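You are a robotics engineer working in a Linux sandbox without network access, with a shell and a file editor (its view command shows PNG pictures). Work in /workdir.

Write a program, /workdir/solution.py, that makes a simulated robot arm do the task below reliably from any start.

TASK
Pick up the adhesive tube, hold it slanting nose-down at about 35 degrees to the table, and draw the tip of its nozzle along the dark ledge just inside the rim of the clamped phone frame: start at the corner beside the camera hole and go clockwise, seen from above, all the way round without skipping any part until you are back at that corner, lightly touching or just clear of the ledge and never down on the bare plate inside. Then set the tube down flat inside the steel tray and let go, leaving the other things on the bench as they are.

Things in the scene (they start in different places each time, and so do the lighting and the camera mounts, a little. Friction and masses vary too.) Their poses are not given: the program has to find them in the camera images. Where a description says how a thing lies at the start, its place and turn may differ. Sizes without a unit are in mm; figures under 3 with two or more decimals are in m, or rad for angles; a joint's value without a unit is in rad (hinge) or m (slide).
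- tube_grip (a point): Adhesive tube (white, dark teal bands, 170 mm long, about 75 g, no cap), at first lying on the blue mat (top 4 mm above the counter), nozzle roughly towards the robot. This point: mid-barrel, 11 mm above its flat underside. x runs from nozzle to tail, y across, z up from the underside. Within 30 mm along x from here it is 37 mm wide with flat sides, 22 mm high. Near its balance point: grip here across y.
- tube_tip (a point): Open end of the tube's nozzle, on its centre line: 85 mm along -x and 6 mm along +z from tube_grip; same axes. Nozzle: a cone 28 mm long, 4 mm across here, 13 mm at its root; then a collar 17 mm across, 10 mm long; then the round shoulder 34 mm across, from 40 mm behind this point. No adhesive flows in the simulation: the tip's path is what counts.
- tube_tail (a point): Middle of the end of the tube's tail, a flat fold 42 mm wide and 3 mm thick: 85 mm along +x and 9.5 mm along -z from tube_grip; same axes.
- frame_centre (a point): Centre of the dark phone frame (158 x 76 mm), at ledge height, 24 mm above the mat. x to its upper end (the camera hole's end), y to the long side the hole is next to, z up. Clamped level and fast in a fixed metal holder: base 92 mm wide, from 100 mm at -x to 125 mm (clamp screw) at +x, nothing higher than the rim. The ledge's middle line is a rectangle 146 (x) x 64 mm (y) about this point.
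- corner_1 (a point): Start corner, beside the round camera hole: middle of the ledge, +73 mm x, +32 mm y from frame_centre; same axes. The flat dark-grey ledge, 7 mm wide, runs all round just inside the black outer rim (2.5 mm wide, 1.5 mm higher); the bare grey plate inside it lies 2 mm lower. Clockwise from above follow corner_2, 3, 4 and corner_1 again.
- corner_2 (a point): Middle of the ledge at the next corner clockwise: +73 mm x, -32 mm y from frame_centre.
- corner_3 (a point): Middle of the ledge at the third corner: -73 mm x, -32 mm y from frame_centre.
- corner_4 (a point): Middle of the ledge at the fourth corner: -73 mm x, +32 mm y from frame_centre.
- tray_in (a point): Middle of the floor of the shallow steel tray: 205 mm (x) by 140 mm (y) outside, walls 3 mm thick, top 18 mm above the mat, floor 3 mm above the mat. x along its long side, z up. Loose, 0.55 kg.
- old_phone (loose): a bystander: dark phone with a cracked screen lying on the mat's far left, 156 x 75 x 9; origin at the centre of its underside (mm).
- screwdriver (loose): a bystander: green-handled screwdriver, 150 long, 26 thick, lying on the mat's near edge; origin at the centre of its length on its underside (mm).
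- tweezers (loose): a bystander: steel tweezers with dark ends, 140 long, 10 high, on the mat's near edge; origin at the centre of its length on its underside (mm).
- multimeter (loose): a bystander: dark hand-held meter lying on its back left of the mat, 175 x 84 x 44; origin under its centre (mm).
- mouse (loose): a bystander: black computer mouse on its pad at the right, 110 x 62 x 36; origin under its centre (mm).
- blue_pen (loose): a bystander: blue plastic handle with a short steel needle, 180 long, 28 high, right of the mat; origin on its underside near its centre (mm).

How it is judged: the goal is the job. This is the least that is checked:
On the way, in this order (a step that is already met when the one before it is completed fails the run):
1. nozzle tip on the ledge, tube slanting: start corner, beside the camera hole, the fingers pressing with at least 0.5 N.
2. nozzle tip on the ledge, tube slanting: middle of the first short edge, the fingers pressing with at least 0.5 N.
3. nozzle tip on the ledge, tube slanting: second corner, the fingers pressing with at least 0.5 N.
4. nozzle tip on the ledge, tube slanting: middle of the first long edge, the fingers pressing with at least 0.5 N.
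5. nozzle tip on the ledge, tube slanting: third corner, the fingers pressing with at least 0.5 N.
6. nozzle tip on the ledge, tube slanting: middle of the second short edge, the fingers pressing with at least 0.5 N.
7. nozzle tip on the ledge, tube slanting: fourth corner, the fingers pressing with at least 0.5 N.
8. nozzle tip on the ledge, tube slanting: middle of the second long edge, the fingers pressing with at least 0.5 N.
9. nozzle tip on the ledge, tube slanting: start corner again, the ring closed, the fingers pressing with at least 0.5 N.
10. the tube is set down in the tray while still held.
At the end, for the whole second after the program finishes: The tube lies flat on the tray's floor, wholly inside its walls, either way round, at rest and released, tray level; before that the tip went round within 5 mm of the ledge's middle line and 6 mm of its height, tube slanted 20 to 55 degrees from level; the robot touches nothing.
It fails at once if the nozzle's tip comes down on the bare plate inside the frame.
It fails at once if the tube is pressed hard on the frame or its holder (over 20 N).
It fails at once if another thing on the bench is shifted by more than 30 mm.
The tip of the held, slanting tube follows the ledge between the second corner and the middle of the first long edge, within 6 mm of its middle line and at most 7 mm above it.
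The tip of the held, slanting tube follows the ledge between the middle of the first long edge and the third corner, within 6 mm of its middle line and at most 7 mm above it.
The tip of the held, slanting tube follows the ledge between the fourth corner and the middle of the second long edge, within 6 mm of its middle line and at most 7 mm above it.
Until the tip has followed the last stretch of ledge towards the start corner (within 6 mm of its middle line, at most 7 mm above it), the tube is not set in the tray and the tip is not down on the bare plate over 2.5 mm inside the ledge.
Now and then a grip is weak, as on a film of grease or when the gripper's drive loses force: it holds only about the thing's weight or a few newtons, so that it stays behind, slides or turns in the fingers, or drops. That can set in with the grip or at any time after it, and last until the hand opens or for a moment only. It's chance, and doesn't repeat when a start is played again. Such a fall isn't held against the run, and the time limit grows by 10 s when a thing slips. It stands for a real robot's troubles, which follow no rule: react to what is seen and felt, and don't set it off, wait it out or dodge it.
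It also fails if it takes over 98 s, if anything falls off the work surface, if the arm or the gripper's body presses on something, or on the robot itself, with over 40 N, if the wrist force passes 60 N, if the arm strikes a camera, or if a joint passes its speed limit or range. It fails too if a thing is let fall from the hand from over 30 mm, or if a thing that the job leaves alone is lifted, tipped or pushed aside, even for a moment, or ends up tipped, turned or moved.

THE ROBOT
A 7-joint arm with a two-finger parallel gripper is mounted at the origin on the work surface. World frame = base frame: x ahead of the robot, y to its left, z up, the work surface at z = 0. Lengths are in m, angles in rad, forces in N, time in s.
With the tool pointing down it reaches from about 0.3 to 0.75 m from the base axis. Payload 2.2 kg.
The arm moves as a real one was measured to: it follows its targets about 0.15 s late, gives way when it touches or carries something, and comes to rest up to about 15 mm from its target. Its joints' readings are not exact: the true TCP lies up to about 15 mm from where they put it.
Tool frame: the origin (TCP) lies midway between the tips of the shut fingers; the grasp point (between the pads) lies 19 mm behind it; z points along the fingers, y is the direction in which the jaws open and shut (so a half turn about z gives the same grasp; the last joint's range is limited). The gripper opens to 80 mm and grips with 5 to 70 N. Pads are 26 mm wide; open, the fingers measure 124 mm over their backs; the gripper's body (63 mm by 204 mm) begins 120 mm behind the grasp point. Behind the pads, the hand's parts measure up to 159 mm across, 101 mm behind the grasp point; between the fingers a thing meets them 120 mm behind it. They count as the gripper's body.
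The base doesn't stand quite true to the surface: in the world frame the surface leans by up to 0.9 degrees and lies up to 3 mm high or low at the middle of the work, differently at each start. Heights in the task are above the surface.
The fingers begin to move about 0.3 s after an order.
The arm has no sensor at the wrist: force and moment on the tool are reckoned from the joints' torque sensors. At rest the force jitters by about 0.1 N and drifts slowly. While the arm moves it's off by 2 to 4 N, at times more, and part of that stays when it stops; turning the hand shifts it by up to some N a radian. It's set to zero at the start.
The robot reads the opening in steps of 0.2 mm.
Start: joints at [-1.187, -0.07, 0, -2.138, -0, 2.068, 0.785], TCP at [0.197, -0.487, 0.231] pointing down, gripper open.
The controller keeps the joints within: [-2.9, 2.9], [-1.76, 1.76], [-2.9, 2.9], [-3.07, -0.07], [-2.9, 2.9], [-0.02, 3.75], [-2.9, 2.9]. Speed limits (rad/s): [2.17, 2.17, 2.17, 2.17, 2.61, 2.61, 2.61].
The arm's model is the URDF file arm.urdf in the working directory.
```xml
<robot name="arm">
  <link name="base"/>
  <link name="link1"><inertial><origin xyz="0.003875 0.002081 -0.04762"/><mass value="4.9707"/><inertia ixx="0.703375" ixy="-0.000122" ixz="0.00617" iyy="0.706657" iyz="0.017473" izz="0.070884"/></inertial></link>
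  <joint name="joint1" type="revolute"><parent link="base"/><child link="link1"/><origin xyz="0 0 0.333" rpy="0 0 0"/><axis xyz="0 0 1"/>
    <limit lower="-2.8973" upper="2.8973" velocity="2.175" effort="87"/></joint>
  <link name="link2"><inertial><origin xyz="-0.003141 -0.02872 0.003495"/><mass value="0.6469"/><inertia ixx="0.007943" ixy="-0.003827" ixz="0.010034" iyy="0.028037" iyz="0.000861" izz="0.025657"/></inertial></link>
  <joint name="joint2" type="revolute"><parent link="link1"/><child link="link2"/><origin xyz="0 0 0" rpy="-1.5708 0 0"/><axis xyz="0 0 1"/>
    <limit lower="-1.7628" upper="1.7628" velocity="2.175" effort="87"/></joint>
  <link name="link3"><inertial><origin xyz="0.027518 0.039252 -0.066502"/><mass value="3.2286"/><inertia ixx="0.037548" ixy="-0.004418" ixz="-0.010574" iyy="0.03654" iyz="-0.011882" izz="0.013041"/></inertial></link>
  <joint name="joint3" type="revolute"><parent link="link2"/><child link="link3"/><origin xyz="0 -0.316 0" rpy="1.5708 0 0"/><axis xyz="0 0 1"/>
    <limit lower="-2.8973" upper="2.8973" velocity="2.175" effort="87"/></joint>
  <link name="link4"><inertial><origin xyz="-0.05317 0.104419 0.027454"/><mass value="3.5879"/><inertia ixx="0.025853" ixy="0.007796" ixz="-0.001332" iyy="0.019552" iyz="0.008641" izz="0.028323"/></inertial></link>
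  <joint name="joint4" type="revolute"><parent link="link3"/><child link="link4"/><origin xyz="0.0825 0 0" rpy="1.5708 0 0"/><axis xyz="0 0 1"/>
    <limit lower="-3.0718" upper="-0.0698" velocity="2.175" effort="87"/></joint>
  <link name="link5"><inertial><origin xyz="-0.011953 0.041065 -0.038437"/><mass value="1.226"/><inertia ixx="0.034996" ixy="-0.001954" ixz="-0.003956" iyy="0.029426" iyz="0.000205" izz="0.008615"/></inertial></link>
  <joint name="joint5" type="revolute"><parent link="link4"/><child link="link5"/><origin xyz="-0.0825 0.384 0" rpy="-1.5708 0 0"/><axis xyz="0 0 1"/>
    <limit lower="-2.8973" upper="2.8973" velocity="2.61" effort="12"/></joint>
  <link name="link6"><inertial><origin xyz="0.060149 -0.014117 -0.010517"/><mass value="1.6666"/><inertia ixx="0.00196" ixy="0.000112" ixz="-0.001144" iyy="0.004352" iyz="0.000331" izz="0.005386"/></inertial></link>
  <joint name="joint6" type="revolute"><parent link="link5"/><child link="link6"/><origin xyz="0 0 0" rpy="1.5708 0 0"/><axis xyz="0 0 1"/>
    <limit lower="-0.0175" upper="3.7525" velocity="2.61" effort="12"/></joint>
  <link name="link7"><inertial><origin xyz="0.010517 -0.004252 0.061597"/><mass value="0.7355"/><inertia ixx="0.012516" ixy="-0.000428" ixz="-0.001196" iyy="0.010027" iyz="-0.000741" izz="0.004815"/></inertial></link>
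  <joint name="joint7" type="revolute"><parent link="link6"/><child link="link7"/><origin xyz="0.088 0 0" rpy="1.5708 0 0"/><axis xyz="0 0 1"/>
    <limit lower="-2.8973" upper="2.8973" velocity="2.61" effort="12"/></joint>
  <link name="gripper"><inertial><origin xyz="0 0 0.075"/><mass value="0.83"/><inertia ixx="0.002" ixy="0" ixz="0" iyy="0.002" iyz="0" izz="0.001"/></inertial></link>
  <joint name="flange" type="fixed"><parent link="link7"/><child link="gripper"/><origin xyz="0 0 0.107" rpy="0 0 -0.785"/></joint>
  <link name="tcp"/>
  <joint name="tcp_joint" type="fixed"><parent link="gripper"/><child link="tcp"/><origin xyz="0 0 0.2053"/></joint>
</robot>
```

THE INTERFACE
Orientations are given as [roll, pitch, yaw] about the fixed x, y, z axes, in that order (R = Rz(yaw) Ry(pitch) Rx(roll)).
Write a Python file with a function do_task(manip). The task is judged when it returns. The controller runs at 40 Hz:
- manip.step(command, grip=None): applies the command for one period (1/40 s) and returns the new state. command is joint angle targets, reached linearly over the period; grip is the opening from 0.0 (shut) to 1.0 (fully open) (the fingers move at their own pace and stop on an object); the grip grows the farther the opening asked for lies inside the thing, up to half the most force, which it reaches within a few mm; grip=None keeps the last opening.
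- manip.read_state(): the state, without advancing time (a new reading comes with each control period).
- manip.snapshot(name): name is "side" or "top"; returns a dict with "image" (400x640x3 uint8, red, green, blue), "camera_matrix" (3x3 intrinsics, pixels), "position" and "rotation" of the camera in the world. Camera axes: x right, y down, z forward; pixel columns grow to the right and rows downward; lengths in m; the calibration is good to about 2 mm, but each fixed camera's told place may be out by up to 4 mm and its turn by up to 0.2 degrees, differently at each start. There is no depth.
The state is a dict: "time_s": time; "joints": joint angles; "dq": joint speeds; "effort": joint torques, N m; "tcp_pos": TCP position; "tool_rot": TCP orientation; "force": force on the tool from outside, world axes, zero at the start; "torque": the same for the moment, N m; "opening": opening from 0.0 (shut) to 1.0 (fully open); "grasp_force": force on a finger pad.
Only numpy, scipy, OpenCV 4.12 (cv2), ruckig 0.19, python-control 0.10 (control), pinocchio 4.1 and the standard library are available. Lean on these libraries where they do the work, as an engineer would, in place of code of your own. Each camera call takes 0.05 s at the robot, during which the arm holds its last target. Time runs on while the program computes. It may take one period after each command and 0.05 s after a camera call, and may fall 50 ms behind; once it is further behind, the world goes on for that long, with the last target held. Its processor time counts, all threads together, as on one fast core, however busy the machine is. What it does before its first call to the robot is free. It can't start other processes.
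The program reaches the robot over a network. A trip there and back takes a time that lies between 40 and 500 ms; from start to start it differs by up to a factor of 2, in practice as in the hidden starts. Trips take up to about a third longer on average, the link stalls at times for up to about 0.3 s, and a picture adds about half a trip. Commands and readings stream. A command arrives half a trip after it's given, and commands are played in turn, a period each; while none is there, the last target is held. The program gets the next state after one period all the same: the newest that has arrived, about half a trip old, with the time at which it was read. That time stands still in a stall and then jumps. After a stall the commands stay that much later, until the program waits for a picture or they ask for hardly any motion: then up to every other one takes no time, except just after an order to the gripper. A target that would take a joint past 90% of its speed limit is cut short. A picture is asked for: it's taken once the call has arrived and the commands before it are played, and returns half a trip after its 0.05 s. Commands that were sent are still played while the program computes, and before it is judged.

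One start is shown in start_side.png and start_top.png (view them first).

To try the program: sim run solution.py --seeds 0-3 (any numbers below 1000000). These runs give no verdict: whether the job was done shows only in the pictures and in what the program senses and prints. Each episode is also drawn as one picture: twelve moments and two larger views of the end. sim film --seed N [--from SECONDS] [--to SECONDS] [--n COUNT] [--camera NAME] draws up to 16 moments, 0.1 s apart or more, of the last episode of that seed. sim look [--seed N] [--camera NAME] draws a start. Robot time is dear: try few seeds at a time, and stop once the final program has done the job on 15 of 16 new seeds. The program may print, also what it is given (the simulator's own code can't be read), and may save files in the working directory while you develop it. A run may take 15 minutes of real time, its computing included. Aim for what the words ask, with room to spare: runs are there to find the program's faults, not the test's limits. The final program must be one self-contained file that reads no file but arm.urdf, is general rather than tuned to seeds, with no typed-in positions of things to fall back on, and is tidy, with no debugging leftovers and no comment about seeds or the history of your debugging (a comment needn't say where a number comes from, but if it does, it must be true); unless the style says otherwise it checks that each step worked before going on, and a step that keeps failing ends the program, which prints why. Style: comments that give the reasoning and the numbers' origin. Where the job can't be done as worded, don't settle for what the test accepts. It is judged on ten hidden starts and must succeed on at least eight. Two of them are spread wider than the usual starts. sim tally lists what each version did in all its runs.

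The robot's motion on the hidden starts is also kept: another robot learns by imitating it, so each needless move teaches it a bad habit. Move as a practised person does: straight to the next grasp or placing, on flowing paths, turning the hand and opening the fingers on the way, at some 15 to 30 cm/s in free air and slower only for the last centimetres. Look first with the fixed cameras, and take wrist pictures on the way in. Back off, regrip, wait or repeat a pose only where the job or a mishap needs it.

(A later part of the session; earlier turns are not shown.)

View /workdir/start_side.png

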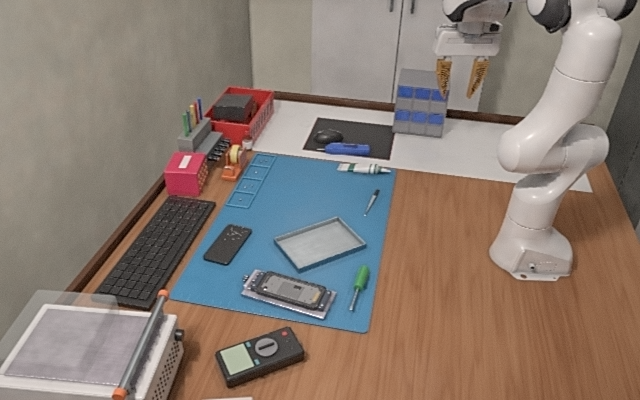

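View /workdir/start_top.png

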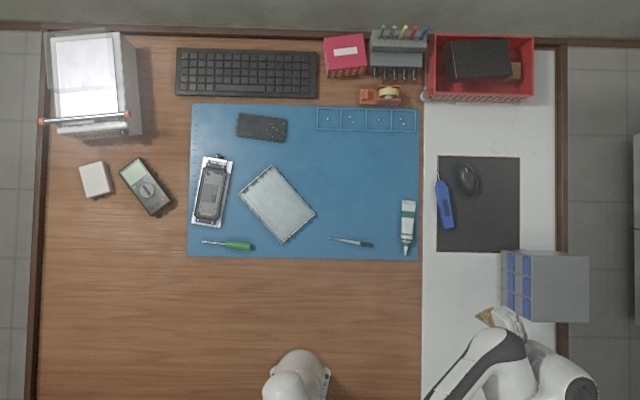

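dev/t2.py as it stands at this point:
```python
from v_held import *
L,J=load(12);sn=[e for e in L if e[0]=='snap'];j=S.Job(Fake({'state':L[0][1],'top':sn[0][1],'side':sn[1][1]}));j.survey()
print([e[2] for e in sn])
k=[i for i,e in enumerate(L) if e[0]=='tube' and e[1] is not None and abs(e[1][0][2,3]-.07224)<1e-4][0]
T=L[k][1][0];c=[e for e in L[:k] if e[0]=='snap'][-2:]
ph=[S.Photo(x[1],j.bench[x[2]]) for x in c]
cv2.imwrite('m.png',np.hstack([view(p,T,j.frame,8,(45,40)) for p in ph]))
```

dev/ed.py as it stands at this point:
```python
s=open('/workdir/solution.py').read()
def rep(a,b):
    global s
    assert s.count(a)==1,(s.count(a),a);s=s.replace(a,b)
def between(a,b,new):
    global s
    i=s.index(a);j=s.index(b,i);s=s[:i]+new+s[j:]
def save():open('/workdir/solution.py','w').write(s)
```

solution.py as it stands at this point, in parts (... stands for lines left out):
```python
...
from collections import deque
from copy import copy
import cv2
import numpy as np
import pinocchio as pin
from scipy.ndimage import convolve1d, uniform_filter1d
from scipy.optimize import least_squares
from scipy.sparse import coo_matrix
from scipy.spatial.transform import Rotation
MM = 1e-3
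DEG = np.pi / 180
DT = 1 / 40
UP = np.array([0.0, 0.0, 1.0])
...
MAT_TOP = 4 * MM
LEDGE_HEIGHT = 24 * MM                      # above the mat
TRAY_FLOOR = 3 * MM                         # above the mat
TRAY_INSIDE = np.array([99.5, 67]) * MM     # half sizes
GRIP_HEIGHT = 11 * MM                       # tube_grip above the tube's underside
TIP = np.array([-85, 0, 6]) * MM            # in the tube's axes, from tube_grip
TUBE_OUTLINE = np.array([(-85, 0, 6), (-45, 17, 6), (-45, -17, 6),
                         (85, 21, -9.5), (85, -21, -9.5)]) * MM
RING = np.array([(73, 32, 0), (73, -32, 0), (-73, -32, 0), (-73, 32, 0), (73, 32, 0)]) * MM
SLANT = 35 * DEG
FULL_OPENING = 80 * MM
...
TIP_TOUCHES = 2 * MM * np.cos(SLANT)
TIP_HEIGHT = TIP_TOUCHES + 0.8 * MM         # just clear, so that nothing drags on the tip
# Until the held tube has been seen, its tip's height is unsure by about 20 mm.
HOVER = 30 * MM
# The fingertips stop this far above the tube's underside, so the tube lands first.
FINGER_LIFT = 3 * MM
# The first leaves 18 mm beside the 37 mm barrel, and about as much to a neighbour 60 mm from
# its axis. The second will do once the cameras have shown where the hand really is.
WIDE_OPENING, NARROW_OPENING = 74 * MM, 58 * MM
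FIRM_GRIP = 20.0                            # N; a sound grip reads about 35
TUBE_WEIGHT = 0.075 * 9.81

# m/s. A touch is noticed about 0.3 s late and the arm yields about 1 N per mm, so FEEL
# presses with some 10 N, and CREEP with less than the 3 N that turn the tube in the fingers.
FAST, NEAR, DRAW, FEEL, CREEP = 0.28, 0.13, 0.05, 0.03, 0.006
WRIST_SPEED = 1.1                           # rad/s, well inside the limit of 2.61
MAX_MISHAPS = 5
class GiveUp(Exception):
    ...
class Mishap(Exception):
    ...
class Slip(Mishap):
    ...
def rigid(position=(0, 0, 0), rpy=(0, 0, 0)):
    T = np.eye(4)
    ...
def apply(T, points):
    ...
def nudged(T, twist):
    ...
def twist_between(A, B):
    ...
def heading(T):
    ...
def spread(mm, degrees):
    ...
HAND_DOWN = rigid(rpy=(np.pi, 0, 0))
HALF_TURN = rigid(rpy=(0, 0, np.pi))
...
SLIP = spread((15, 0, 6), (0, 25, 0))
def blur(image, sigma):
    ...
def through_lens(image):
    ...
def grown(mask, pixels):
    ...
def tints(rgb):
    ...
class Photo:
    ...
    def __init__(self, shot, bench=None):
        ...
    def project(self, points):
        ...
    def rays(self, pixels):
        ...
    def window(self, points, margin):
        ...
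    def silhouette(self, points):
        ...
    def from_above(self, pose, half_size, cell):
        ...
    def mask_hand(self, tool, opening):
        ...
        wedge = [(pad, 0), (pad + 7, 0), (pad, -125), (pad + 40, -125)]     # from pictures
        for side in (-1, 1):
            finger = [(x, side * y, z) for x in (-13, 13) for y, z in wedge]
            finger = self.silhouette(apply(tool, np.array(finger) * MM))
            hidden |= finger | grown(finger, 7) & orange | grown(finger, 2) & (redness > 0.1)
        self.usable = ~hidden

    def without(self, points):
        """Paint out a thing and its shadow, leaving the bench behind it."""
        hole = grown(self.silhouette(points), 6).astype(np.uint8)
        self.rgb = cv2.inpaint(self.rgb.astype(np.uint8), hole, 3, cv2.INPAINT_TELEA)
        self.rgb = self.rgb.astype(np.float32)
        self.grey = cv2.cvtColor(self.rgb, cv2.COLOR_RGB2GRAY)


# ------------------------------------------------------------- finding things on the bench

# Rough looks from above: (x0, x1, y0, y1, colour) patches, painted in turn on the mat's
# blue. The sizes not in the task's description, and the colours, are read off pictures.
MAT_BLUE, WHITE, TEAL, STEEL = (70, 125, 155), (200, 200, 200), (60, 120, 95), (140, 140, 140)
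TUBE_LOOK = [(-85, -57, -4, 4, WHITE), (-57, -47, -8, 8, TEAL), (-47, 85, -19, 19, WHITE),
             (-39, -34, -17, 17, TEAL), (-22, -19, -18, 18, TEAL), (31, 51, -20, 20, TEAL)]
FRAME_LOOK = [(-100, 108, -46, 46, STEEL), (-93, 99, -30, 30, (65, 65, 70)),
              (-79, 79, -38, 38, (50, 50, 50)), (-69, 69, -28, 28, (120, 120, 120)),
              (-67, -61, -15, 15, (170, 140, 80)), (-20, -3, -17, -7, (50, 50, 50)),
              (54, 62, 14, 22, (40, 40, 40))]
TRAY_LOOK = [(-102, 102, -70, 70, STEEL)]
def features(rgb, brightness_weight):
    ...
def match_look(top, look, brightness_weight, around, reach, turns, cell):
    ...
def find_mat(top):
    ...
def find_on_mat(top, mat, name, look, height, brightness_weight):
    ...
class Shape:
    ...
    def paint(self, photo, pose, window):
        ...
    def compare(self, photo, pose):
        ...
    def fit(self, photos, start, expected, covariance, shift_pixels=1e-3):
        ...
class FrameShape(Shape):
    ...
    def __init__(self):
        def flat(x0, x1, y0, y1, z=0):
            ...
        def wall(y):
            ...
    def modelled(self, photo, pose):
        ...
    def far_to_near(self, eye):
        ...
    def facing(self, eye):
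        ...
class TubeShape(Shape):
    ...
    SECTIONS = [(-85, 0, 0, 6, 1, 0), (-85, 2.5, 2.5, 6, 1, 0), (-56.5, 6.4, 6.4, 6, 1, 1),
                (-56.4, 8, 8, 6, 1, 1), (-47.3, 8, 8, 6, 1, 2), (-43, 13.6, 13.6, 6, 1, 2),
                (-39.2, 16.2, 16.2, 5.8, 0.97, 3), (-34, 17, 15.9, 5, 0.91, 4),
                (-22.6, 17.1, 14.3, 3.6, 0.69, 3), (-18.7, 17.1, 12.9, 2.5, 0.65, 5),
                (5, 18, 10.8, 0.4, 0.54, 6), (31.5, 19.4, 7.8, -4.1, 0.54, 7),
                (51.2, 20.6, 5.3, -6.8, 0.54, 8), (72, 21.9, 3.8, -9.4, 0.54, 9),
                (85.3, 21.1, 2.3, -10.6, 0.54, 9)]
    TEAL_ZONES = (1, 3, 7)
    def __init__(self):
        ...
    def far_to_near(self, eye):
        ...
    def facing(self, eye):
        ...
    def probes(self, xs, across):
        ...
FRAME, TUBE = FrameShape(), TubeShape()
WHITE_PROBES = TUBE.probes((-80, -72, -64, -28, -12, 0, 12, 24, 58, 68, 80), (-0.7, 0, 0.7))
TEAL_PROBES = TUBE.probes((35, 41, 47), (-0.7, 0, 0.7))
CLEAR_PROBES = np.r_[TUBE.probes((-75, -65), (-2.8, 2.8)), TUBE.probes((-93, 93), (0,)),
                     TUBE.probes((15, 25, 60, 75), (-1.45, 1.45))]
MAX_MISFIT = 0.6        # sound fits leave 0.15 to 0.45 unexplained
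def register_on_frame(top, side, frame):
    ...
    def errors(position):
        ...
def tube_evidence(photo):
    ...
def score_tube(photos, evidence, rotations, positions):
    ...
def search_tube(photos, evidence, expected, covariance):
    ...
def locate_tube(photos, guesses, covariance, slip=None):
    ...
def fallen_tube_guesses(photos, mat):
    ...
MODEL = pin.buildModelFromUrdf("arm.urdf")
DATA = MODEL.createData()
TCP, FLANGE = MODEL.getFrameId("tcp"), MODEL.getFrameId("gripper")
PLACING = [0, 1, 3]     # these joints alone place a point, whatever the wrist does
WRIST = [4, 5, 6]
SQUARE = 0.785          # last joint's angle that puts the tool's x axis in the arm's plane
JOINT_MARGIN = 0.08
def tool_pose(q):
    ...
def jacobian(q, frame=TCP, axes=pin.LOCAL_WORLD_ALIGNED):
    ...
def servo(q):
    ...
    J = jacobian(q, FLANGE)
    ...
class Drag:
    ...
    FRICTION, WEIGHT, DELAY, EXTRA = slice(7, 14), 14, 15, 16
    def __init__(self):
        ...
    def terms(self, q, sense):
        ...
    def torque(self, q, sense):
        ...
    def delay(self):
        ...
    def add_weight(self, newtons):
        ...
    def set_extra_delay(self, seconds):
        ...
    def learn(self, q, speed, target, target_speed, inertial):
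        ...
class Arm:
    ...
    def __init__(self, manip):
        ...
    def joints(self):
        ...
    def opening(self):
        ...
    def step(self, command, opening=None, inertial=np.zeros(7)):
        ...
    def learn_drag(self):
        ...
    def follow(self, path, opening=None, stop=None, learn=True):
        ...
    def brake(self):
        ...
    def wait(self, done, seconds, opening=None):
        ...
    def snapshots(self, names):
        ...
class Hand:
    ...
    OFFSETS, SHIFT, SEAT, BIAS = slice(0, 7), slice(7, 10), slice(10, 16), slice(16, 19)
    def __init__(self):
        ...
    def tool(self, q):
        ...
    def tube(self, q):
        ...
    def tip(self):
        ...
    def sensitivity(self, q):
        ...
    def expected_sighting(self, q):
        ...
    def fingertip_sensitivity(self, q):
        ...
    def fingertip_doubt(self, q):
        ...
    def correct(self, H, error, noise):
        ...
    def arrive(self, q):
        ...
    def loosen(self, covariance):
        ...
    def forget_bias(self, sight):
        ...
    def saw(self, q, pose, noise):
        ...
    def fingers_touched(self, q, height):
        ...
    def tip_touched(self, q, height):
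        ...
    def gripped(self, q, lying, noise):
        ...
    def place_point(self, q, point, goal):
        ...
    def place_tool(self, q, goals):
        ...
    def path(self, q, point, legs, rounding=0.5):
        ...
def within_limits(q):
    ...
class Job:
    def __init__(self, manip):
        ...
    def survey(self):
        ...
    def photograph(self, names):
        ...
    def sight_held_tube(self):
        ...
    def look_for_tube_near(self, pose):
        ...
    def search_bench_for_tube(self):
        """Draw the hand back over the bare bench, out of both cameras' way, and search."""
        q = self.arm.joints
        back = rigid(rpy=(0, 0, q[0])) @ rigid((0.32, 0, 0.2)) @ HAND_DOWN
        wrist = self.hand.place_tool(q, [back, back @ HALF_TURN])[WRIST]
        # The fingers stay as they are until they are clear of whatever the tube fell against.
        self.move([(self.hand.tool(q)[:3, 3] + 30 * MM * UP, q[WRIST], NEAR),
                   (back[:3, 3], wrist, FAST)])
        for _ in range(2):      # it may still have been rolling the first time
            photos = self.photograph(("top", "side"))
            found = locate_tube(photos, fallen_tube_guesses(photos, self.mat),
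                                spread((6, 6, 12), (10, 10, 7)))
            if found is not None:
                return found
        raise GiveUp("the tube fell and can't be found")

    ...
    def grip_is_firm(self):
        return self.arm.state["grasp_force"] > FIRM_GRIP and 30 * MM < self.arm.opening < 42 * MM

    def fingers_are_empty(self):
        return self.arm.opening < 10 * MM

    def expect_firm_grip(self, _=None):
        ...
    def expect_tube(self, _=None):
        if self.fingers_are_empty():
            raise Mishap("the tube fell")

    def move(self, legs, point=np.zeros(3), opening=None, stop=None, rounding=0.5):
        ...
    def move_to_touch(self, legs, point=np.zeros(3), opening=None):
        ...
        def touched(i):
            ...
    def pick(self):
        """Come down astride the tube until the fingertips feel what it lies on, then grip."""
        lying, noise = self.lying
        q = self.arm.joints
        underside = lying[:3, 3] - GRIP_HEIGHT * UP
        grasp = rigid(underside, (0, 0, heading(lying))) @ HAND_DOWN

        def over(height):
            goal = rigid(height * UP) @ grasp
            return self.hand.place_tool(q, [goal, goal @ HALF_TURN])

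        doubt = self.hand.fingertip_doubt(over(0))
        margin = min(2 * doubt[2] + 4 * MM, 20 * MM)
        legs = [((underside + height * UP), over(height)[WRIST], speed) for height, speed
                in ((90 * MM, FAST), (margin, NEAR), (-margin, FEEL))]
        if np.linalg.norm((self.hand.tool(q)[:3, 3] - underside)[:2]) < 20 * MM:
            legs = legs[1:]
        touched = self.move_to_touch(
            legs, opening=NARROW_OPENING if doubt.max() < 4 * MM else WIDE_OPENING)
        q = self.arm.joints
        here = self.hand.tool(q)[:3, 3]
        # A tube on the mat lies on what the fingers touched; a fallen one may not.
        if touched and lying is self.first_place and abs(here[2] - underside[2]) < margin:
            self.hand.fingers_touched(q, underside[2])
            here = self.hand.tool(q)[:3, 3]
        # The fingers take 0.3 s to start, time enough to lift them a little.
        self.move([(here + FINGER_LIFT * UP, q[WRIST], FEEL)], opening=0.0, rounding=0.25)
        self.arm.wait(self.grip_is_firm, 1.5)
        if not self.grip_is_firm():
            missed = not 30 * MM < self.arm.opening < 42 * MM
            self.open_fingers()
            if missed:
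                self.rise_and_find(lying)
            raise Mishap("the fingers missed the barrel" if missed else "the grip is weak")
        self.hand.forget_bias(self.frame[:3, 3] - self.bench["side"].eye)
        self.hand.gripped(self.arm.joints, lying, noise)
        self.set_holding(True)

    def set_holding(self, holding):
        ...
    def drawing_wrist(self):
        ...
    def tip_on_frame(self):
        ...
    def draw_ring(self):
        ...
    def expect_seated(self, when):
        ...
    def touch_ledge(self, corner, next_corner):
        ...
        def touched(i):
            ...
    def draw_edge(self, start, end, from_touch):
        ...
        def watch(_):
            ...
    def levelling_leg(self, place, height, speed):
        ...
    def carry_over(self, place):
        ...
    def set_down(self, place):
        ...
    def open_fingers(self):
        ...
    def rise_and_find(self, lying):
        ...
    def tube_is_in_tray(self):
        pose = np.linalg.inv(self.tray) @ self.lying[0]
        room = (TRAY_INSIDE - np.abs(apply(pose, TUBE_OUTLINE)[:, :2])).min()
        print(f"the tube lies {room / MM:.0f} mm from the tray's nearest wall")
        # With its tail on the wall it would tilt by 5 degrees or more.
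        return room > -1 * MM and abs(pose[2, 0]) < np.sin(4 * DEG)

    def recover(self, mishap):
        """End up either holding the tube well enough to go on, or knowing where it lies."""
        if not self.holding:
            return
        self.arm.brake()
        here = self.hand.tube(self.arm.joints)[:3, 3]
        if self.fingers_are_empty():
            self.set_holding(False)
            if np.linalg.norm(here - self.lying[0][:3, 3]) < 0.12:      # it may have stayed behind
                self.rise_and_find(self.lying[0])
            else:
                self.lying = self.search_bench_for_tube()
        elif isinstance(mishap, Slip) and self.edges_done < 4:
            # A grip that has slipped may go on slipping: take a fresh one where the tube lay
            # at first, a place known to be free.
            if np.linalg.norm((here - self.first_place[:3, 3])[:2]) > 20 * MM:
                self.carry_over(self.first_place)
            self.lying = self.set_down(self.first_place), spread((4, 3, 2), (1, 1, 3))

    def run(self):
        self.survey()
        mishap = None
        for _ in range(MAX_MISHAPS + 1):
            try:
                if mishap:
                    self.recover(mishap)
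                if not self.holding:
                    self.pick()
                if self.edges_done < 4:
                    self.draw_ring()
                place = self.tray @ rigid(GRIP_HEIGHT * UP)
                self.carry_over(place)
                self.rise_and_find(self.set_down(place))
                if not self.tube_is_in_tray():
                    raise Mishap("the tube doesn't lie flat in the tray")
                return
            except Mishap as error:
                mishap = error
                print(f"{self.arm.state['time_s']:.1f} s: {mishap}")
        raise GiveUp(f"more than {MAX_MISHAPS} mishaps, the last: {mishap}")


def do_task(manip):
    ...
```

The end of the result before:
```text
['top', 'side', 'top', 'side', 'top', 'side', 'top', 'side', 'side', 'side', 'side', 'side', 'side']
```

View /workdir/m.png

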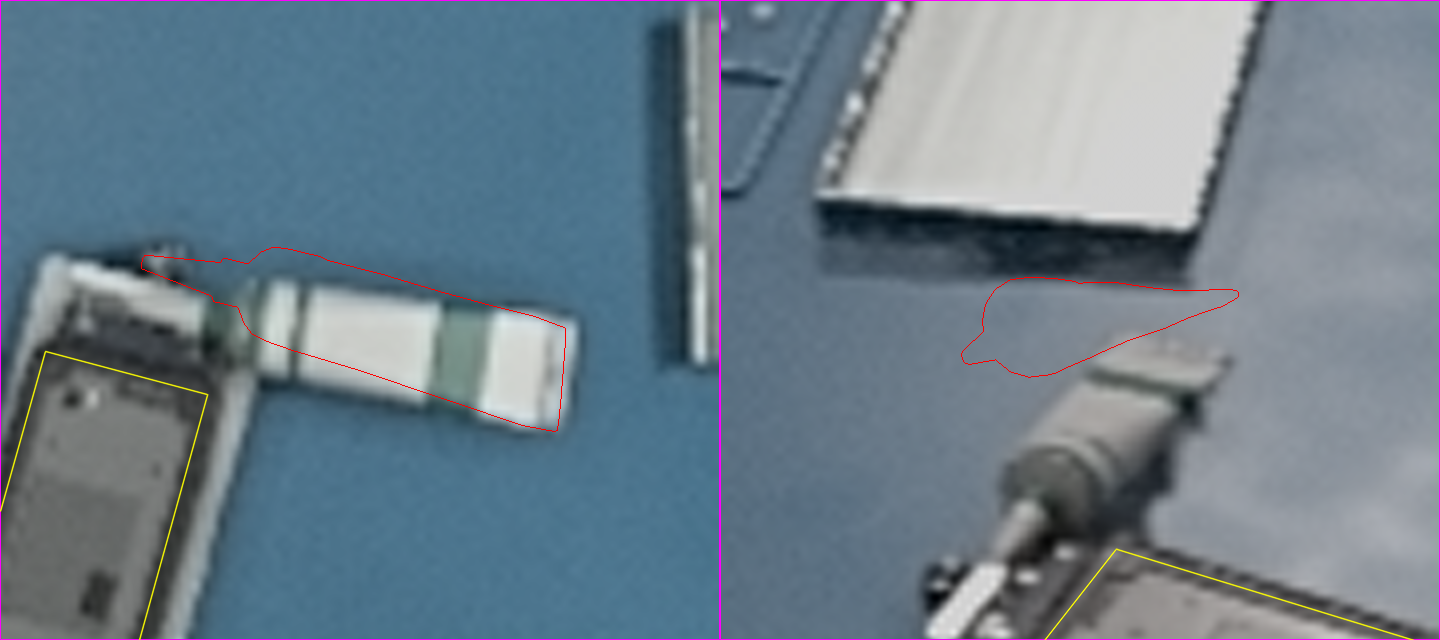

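```bash
cd /workdir && export OMP_NUM_THREADS=1 OPENBLAS_NUM_THREADS=1; cat >> dev/t2.py <<'E'
ev=[S.tube_evidence(p) for p in ph]
rows=[]
for p,(w,t) in zip(ph,ev):
    c=p.project(T[:3,3]).astype(int);sl=np.s_[c[1]-60:c[1]+60,c[0]-70:c[0]+70]
    rows.append(np.hstack([p.rgb[sl][...,::-1],p.bench.rgb[sl][...,::-1],np.dstack([w,np.maximum(w,t),w])[sl]*255]))
cv2.imwrite('m.png',cv2.resize(np.vstack(rows).astype(np.uint8),None,fx=3.5,fy=3.5))
G=S.fallen_tube_guesses(ph,j.mat)
for g in G:
    sc,P=S.search_tube(ph,ev,g,S.spread((6,6,12),(10,10,7)))
    print(g[:3,3]*1e3,np.degrees(S.heading(g)),sc,P[:3,3]*1e3,np.degrees(S.pin.rpy.matrixToRpy(P[:3,:3])))
E
python3 dev/t2.py
```

View /workdir/m.png

```text
['top', 'side', 'top', 'side', 'top', 'side', 'top', 'side', 'side', 'side', 'side', 'side', 'side']
[587.6 113.7  29.4] -100.0 0.6592121 [588.6 111.   32.5] [-10.7   6.8 -96.4]
[587.6 105.7  29.4] -100.0 0.8839675 [584.9 102.6  74.8] [ 10.5  23.1 -95.9]
[595.6 113.7  29.4] -100.0 0.6659089 [589.7 110.7  37.1] [-17.5  -0.7 -95.5]
```

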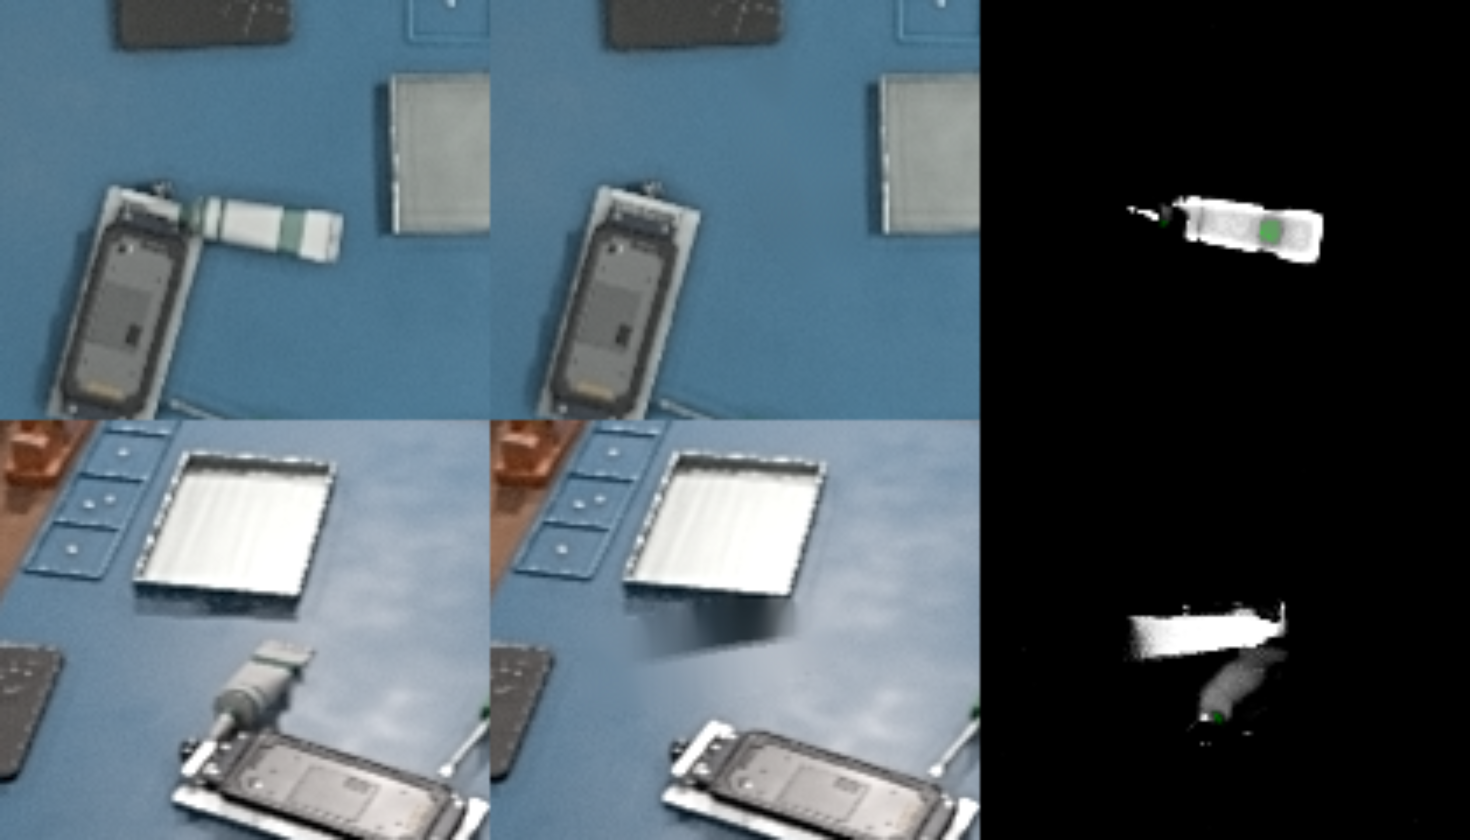

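```bash
cd /workdir && export OMP_NUM_THREADS=1 OPENBLAS_NUM_THREADS=1; cp solution.py dev/sol_v9.py; cat > dev/e.py <<'E'
import sys;sys.path.insert(0,'dev')
from ed import *
between('    def without(self, points):','\n\n# ------------------------------------------------------------- finding','''    def without(self, points):
        """Paint out a thing and its shadow with the mat around it. Pixels far from that
        ring's median grey belong to neighbours, and would leave a smear."""
        window = self.window(points, 14)
        hole = grown(self.silhouette(points)[window], 6)
        rgb, grey = self.rgb[window], self.grey[window]
        ring = grown(hole, 5) & ~hole
        mat = (ring & (np.abs(grey / np.median(grey[ring]) - 1) < 0.2)).astype(np.float32)
        weighted = np.dstack([rgb * mat[..., None], mat])
        near = blur(weighted, 3) + 0.02 * blur(weighted, 15)
        rgb[hole] = (near[..., :3] / (near[..., 3:] + 1e-9))[hole]
        self.grey = cv2.cvtColor(self.rgb, cv2.COLOR_RGB2GRAY)
''')
rep('''        return self.arm.state["grasp_force"] > FIRM_GRIP and 30 * MM < self.arm.opening < 42 * MM

    def fingers_are_empty(self):
        return self.arm.opening < 10 * MM
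''','''        return self.arm.state["grasp_force"] > FIRM_GRIP and self.fingers_span_barrel()

    def fingers_span_barrel(self):
        return BARREL[0] < self.arm.opening < BARREL[1]

    def barrel_is_gone(self):
        return self.arm.opening < BARREL[0]
''')
rep('''        if self.fingers_are_empty():
            raise Mishap("the tube fell")''','''        if self.barrel_is_gone():
            raise Mishap("the tube fell")''')
rep('''FIRM_GRIP = 20.0 ''','''BARREL = 30 * MM, 42 * MM                   # openings; the squeezed barrel reads about 35 mm
FIRM_GRIP = 20.0 ''')
rep('''            missed = not 30 * MM < self.arm.opening < 42 * MM
            self.open_fingers()
            if missed:
                self.rise_and_find(lying)
''','''            missed = not self.fingers_span_barrel()
            self.open_fingers()
            if missed:
                self.lying = self.search_bench_for_tube()
''')
rep('''        if self.fingers_are_empty():
            self.set_holding(False)
            if np''','''        if self.barrel_is_gone():
            self.set_holding(False)
            self.release_caught_end()
            if np''')
rep('''    def recover(self, mishap):''','''    def release_caught_end(self):
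        """Fingers that lose the barrel may shut on its nozzle or tail: let that go, low down."""
        def caught():
            return self.arm.state["grasp_force"] > 5

        self.arm.wait(lambda: caught() or self.arm.opening < 1 * MM, 0.6)
        if caught():
            q = self.arm.joints
            x, y, z = self.hand.tool(q)[:3, 3]
            self.move_to_touch([(np.array([x, y, min(z, self.frame[2, 3] + 40 * MM)]), q[WRIST], FEEL)])
            self.open_fingers()

    def recover(self, mishap):''')
rep('''                if not self.tube_is_in_tray():
                    raise Mishap("the tube doesn't lie flat in the tray")
                return
''','''                if not self.tube_is_in_tray():
                    # One camera's word isn't enough to disturb it again.
                    self.lying = self.search_bench_for_tube()
                    if not self.tube_is_in_tray():
                        raise Mishap("the tube doesn't lie flat in the tray")
                return
''')
save()
E
python3 dev/e.py; cat >> dev/t2.py <<'E'
r=S.locate_tube(ph,G,S.spread((6,6,12),(10,10,7)));P=r[0];print(P[:3,3]*1e3,np.degrees(S.pin.rpy.matrixToRpy(P[:3,:3])),np.sqrt(np.diag(r[1]))*1e3)
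a=cv2.imread('m.png');b=np.hstack([view(p,P,j.frame,8,(45,30)) for p in ph]);cv2.imwrite('m.png',np.vstack([a[:,:1440],b]))
E
python3 dev/t2.py; cat dev/t_survey.py dev/t_margin.py
```

View /workdir/m.png

```text
['top', 'side', 'top', 'side', 'top', 'side', 'top', 'side', 'side', 'side', 'side', 'side', 'side']
[587.6 113.7  29.4] -100.0 0.8169059 [587.3 110.1  35.2] [ -4.2  11.3 -95.6]
[587.6 105.7  29.4] -100.0 0.81628704 [587.3 109.4  34.8] [ -4.   11.3 -95.6]
[595.6 113.7  29.4] -100.0 0.8151591 [587.6 110.2  34.9] [ -3.8  11.  -95.8]
[588.3 111.4  34. ] [ -6.9   6.7 -97.2] [ 0.1  0.1  0.3 38.4  8.   2.9]
import os,sys,time
os.chdir('/workdir');sys.path[:0]=['.','dev']
import solution as S, numpy as np, cv2
from common import load,pickle
cv2.setNumThreads(1)
np.set_printoptions(precision=1,suppress=True,linewidth=200)
class Fake:
    def __init__(s,d):s.d=d
    def read_state(s):return s.d['state']
    def snapshot(s,n):return s.d[n]
out=[]
def spy(obj,name,f):
    o=getattr(obj,name)
    def w(*a,**k):
        t=time.process_time();r=o(*a,**k);out.append(f(r)+'(%d)'%((time.process_time()-t)*1e3));return r
    setattr(obj,name,w)
spy(S,'match_look',lambda r:'%.2f'%r[0]);spy(S.Shape,'fit',lambda r:'fit%.2f'%r[2]);spy(S,'search_tube',lambda r:'s%.2f'%r[0])
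def ps(T):return np.r_[T[:3,3]*1e3,np.degrees(S.pin.rpy.matrixToRpy(T[:3,:3].copy()))]
if __name__=='__main__':
  for s in eval(sys.argv[1]):
    d=load(s);j=S.Job(Fake(d));out.clear();t=time.process_time()
    try:j.survey()
    except S.GiveUp as e:print(s,e,out);continue
    print(s,'%.2fs'%(time.process_time()-t),*out,ps(j.frame),ps(j.lying[0]),ps(j.tray)[[0,1,5]],np.concatenate([j.bench[n].centre-d[n]['camera_matrix'][:2,2] for n in j.bench]))
from t_survey import *
from multiprocessing import Pool
def one(s):
    d=load(s);j=S.Job(Fake(d));out.clear()
    try:j.survey()
    except S.GiveUp as e:return f'{s} FAIL {e} {out}',None
    o=list(out);top=S.Photo(d['top'],j.bench['top']);_,pl=S.find_mat(top);m=[]
    flip=S.match_look(pl,S.FRAME_LOOK,.25,j.frame@S.HALF_TURN,np.full(2,.014),np.arange(-3,4,1.5)*S.DEG,.002)[0]
    col=np.median(pl.rgb[:20].reshape(-1,3),0)
    for look,T,w,h in((S.FRAME_LOOK,j.frame,.25,.024),(S.TRAY_LOOK,j.tray,.02,.01),(S.TUBE_LOOK,j.lying[0],.25,.017)):
        p=S.copy(pl);p.rgb=pl.rgb.copy();hh=np.abs([x[:4] for x in look]).max(0).reshape(2,2).max(1)+5
        p.rgb[p.silhouette(S.apply(T,np.array([(a*hh[0],b*hh[1],0) for a in(-1,1) for b in(-1,1)])/1e3))]=col
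        m.append(S.match_look(p,look,w,j.mat[0]@S.rigid(h*S.UP),j.mat[1]-.02,np.arange(0,360,10)*S.DEG,.006)[0])
    g=lambda i:o[i].split('(')[0]
    tr=S.apply(np.linalg.inv(j.frame),j.lying[0][:3,3])
    return f"{s} frame {g(0)}/{m[0]:.2f} flip {g(1)}/{flip:.2f} {g(2)} tray {g(3)}/{m[1]:.2f} tube {g(5)}/{m[2]:.2f} {g(7)} {g(8)} F{ps(j.frame)} T{ps(j.lying[0])[[0,1,5]]} dz {tr[2]*1e3:.1f}",ps(j.frame)
with Pool(4) as p:R=p.map(one,range(84))
for r in R:print(r[0])
```

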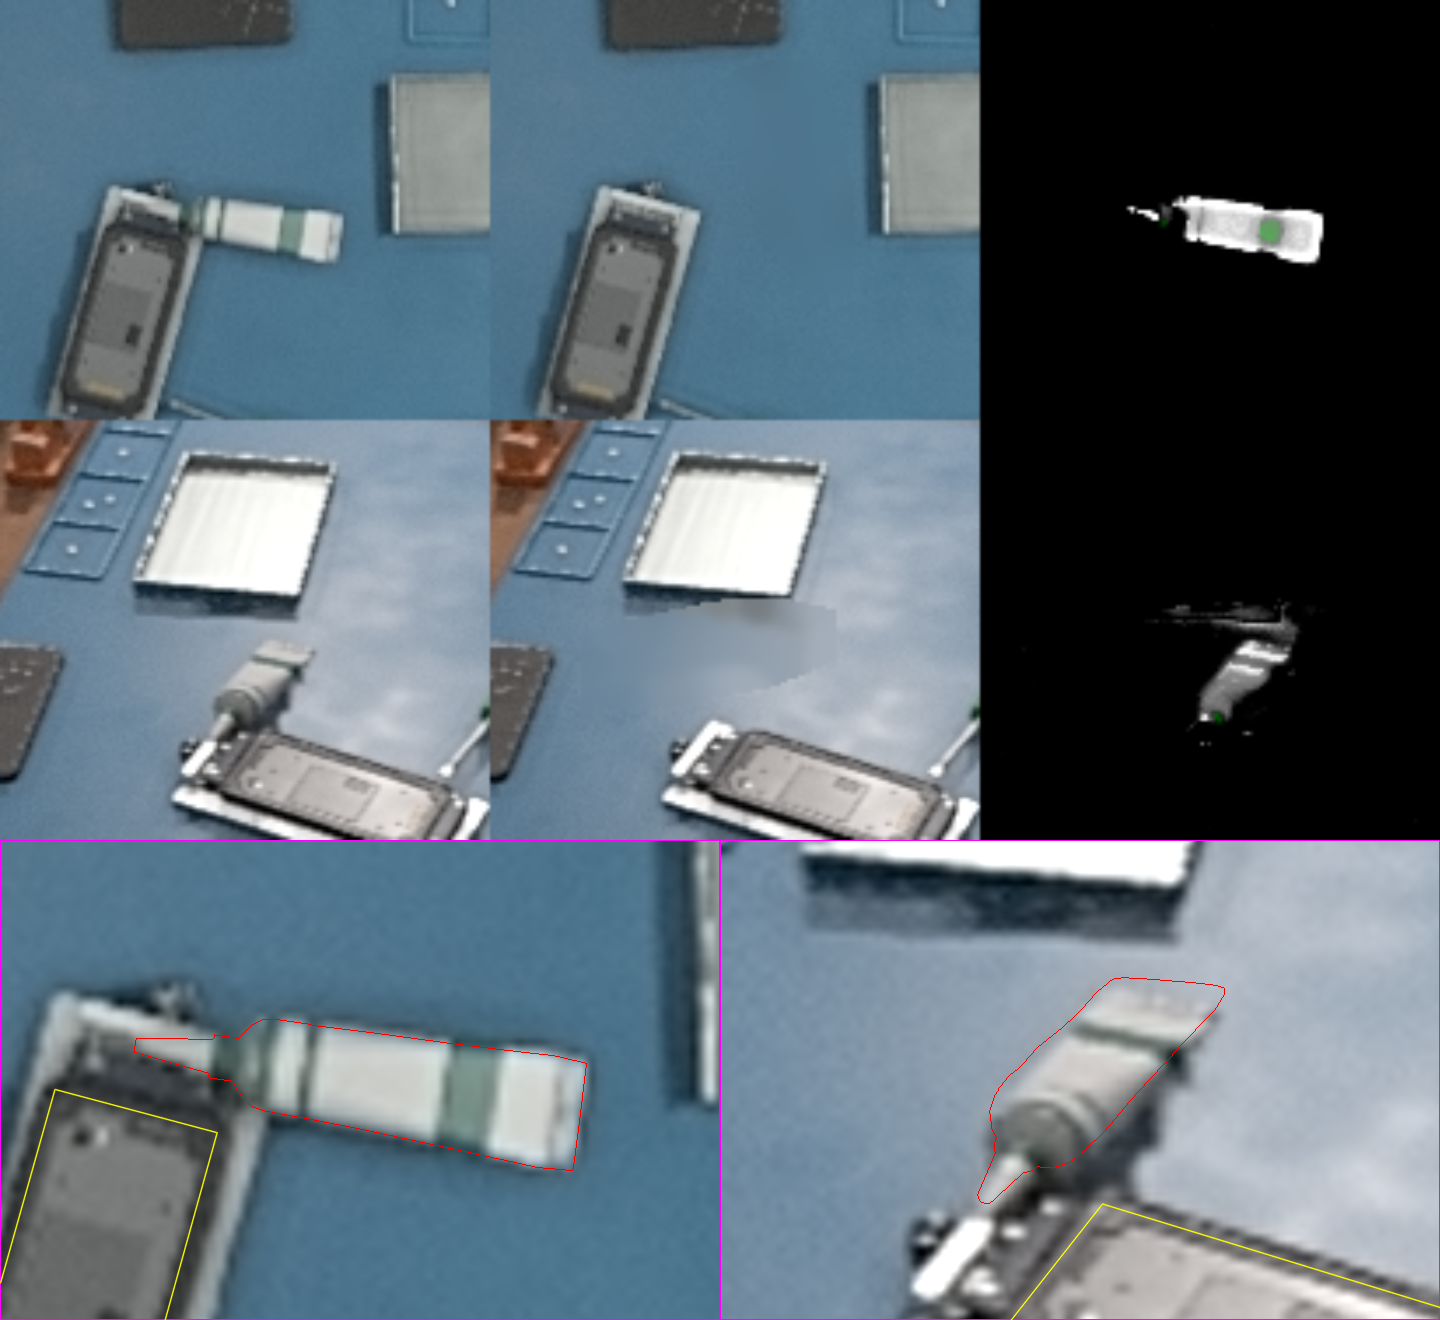

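```bash
cd /workdir && export OMP_NUM_THREADS=1 OPENBLAS_NUM_THREADS=1; cat > dev/e.py <<'E'
import sys;sys.path.insert(0,'dev')
from ed import *
rep('''            if found is not None:
                return found
        raise GiveUp("the tube fell''','''            if found is not None:
                # Among other things' shadows and glints the fit is less sure than it reckons.
                return found[0], found[1] + spread((2, 2, 6), (3, 3, 1))
        raise GiveUp("the tube fell''')
rep('''        margin = min(2 * doubt[2] + 4 * MM, 20 * MM)''','''        margin = min(2 * np.sqrt(doubt[2] ** 2 + noise[2, 2]) + 4 * MM, 20 * MM)''')
save()
E
python3 dev/e.py
cat > dev/t3.py <<'E'
from t_survey import *
from multiprocessing import Pool
import importlib.util
sp=importlib.util.spec_from_file_location('old','dev/sol_v9.py');O=importlib.util.module_from_spec(sp);sp.loader.exec_module(O)
def one(s):
    d=load(s);j=S.Job(Fake(d));out.clear();t=time.process_time();j.survey();t=time.process_time()-t;o=O.Job(Fake(d));o.survey()
    f=lambda j:S.apply(np.linalg.inv(j.frame),j.lying[0][:3,3])[2]*1e3
    return np.r_[s,t,ps(j.lying[0])-ps(o.lying[0]),float(out[-1][3:7]),float(out[-2][1:5]),f(j),f(o)]
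with Pool(4) as p:R=np.array(p.map(one,range(84)))
np.set_printoptions(precision=2)
print(R.mean(0),R.std(0),R.min(0),R.max(0),sep='\n')
E
python3 dev/t3.py
```

```text
[ 41.5    0.84   0.     0.01   0.02  -0.    -0.    -0.     0.2    1.18 -12.89 -12.9 ]
[24.25  0.14  0.03  0.06  0.08  0.03  0.02  0.01  0.03  0.08  0.84  0.84]
[  0.     0.6   -0.06  -0.24  -0.38  -0.14  -0.07  -0.04   0.14   0.88 -15.05 -15.16]
[ 83.     1.05   0.13   0.24   0.4    0.08   0.06   0.05   0.3    1.35 -11.37 -11.34]
```

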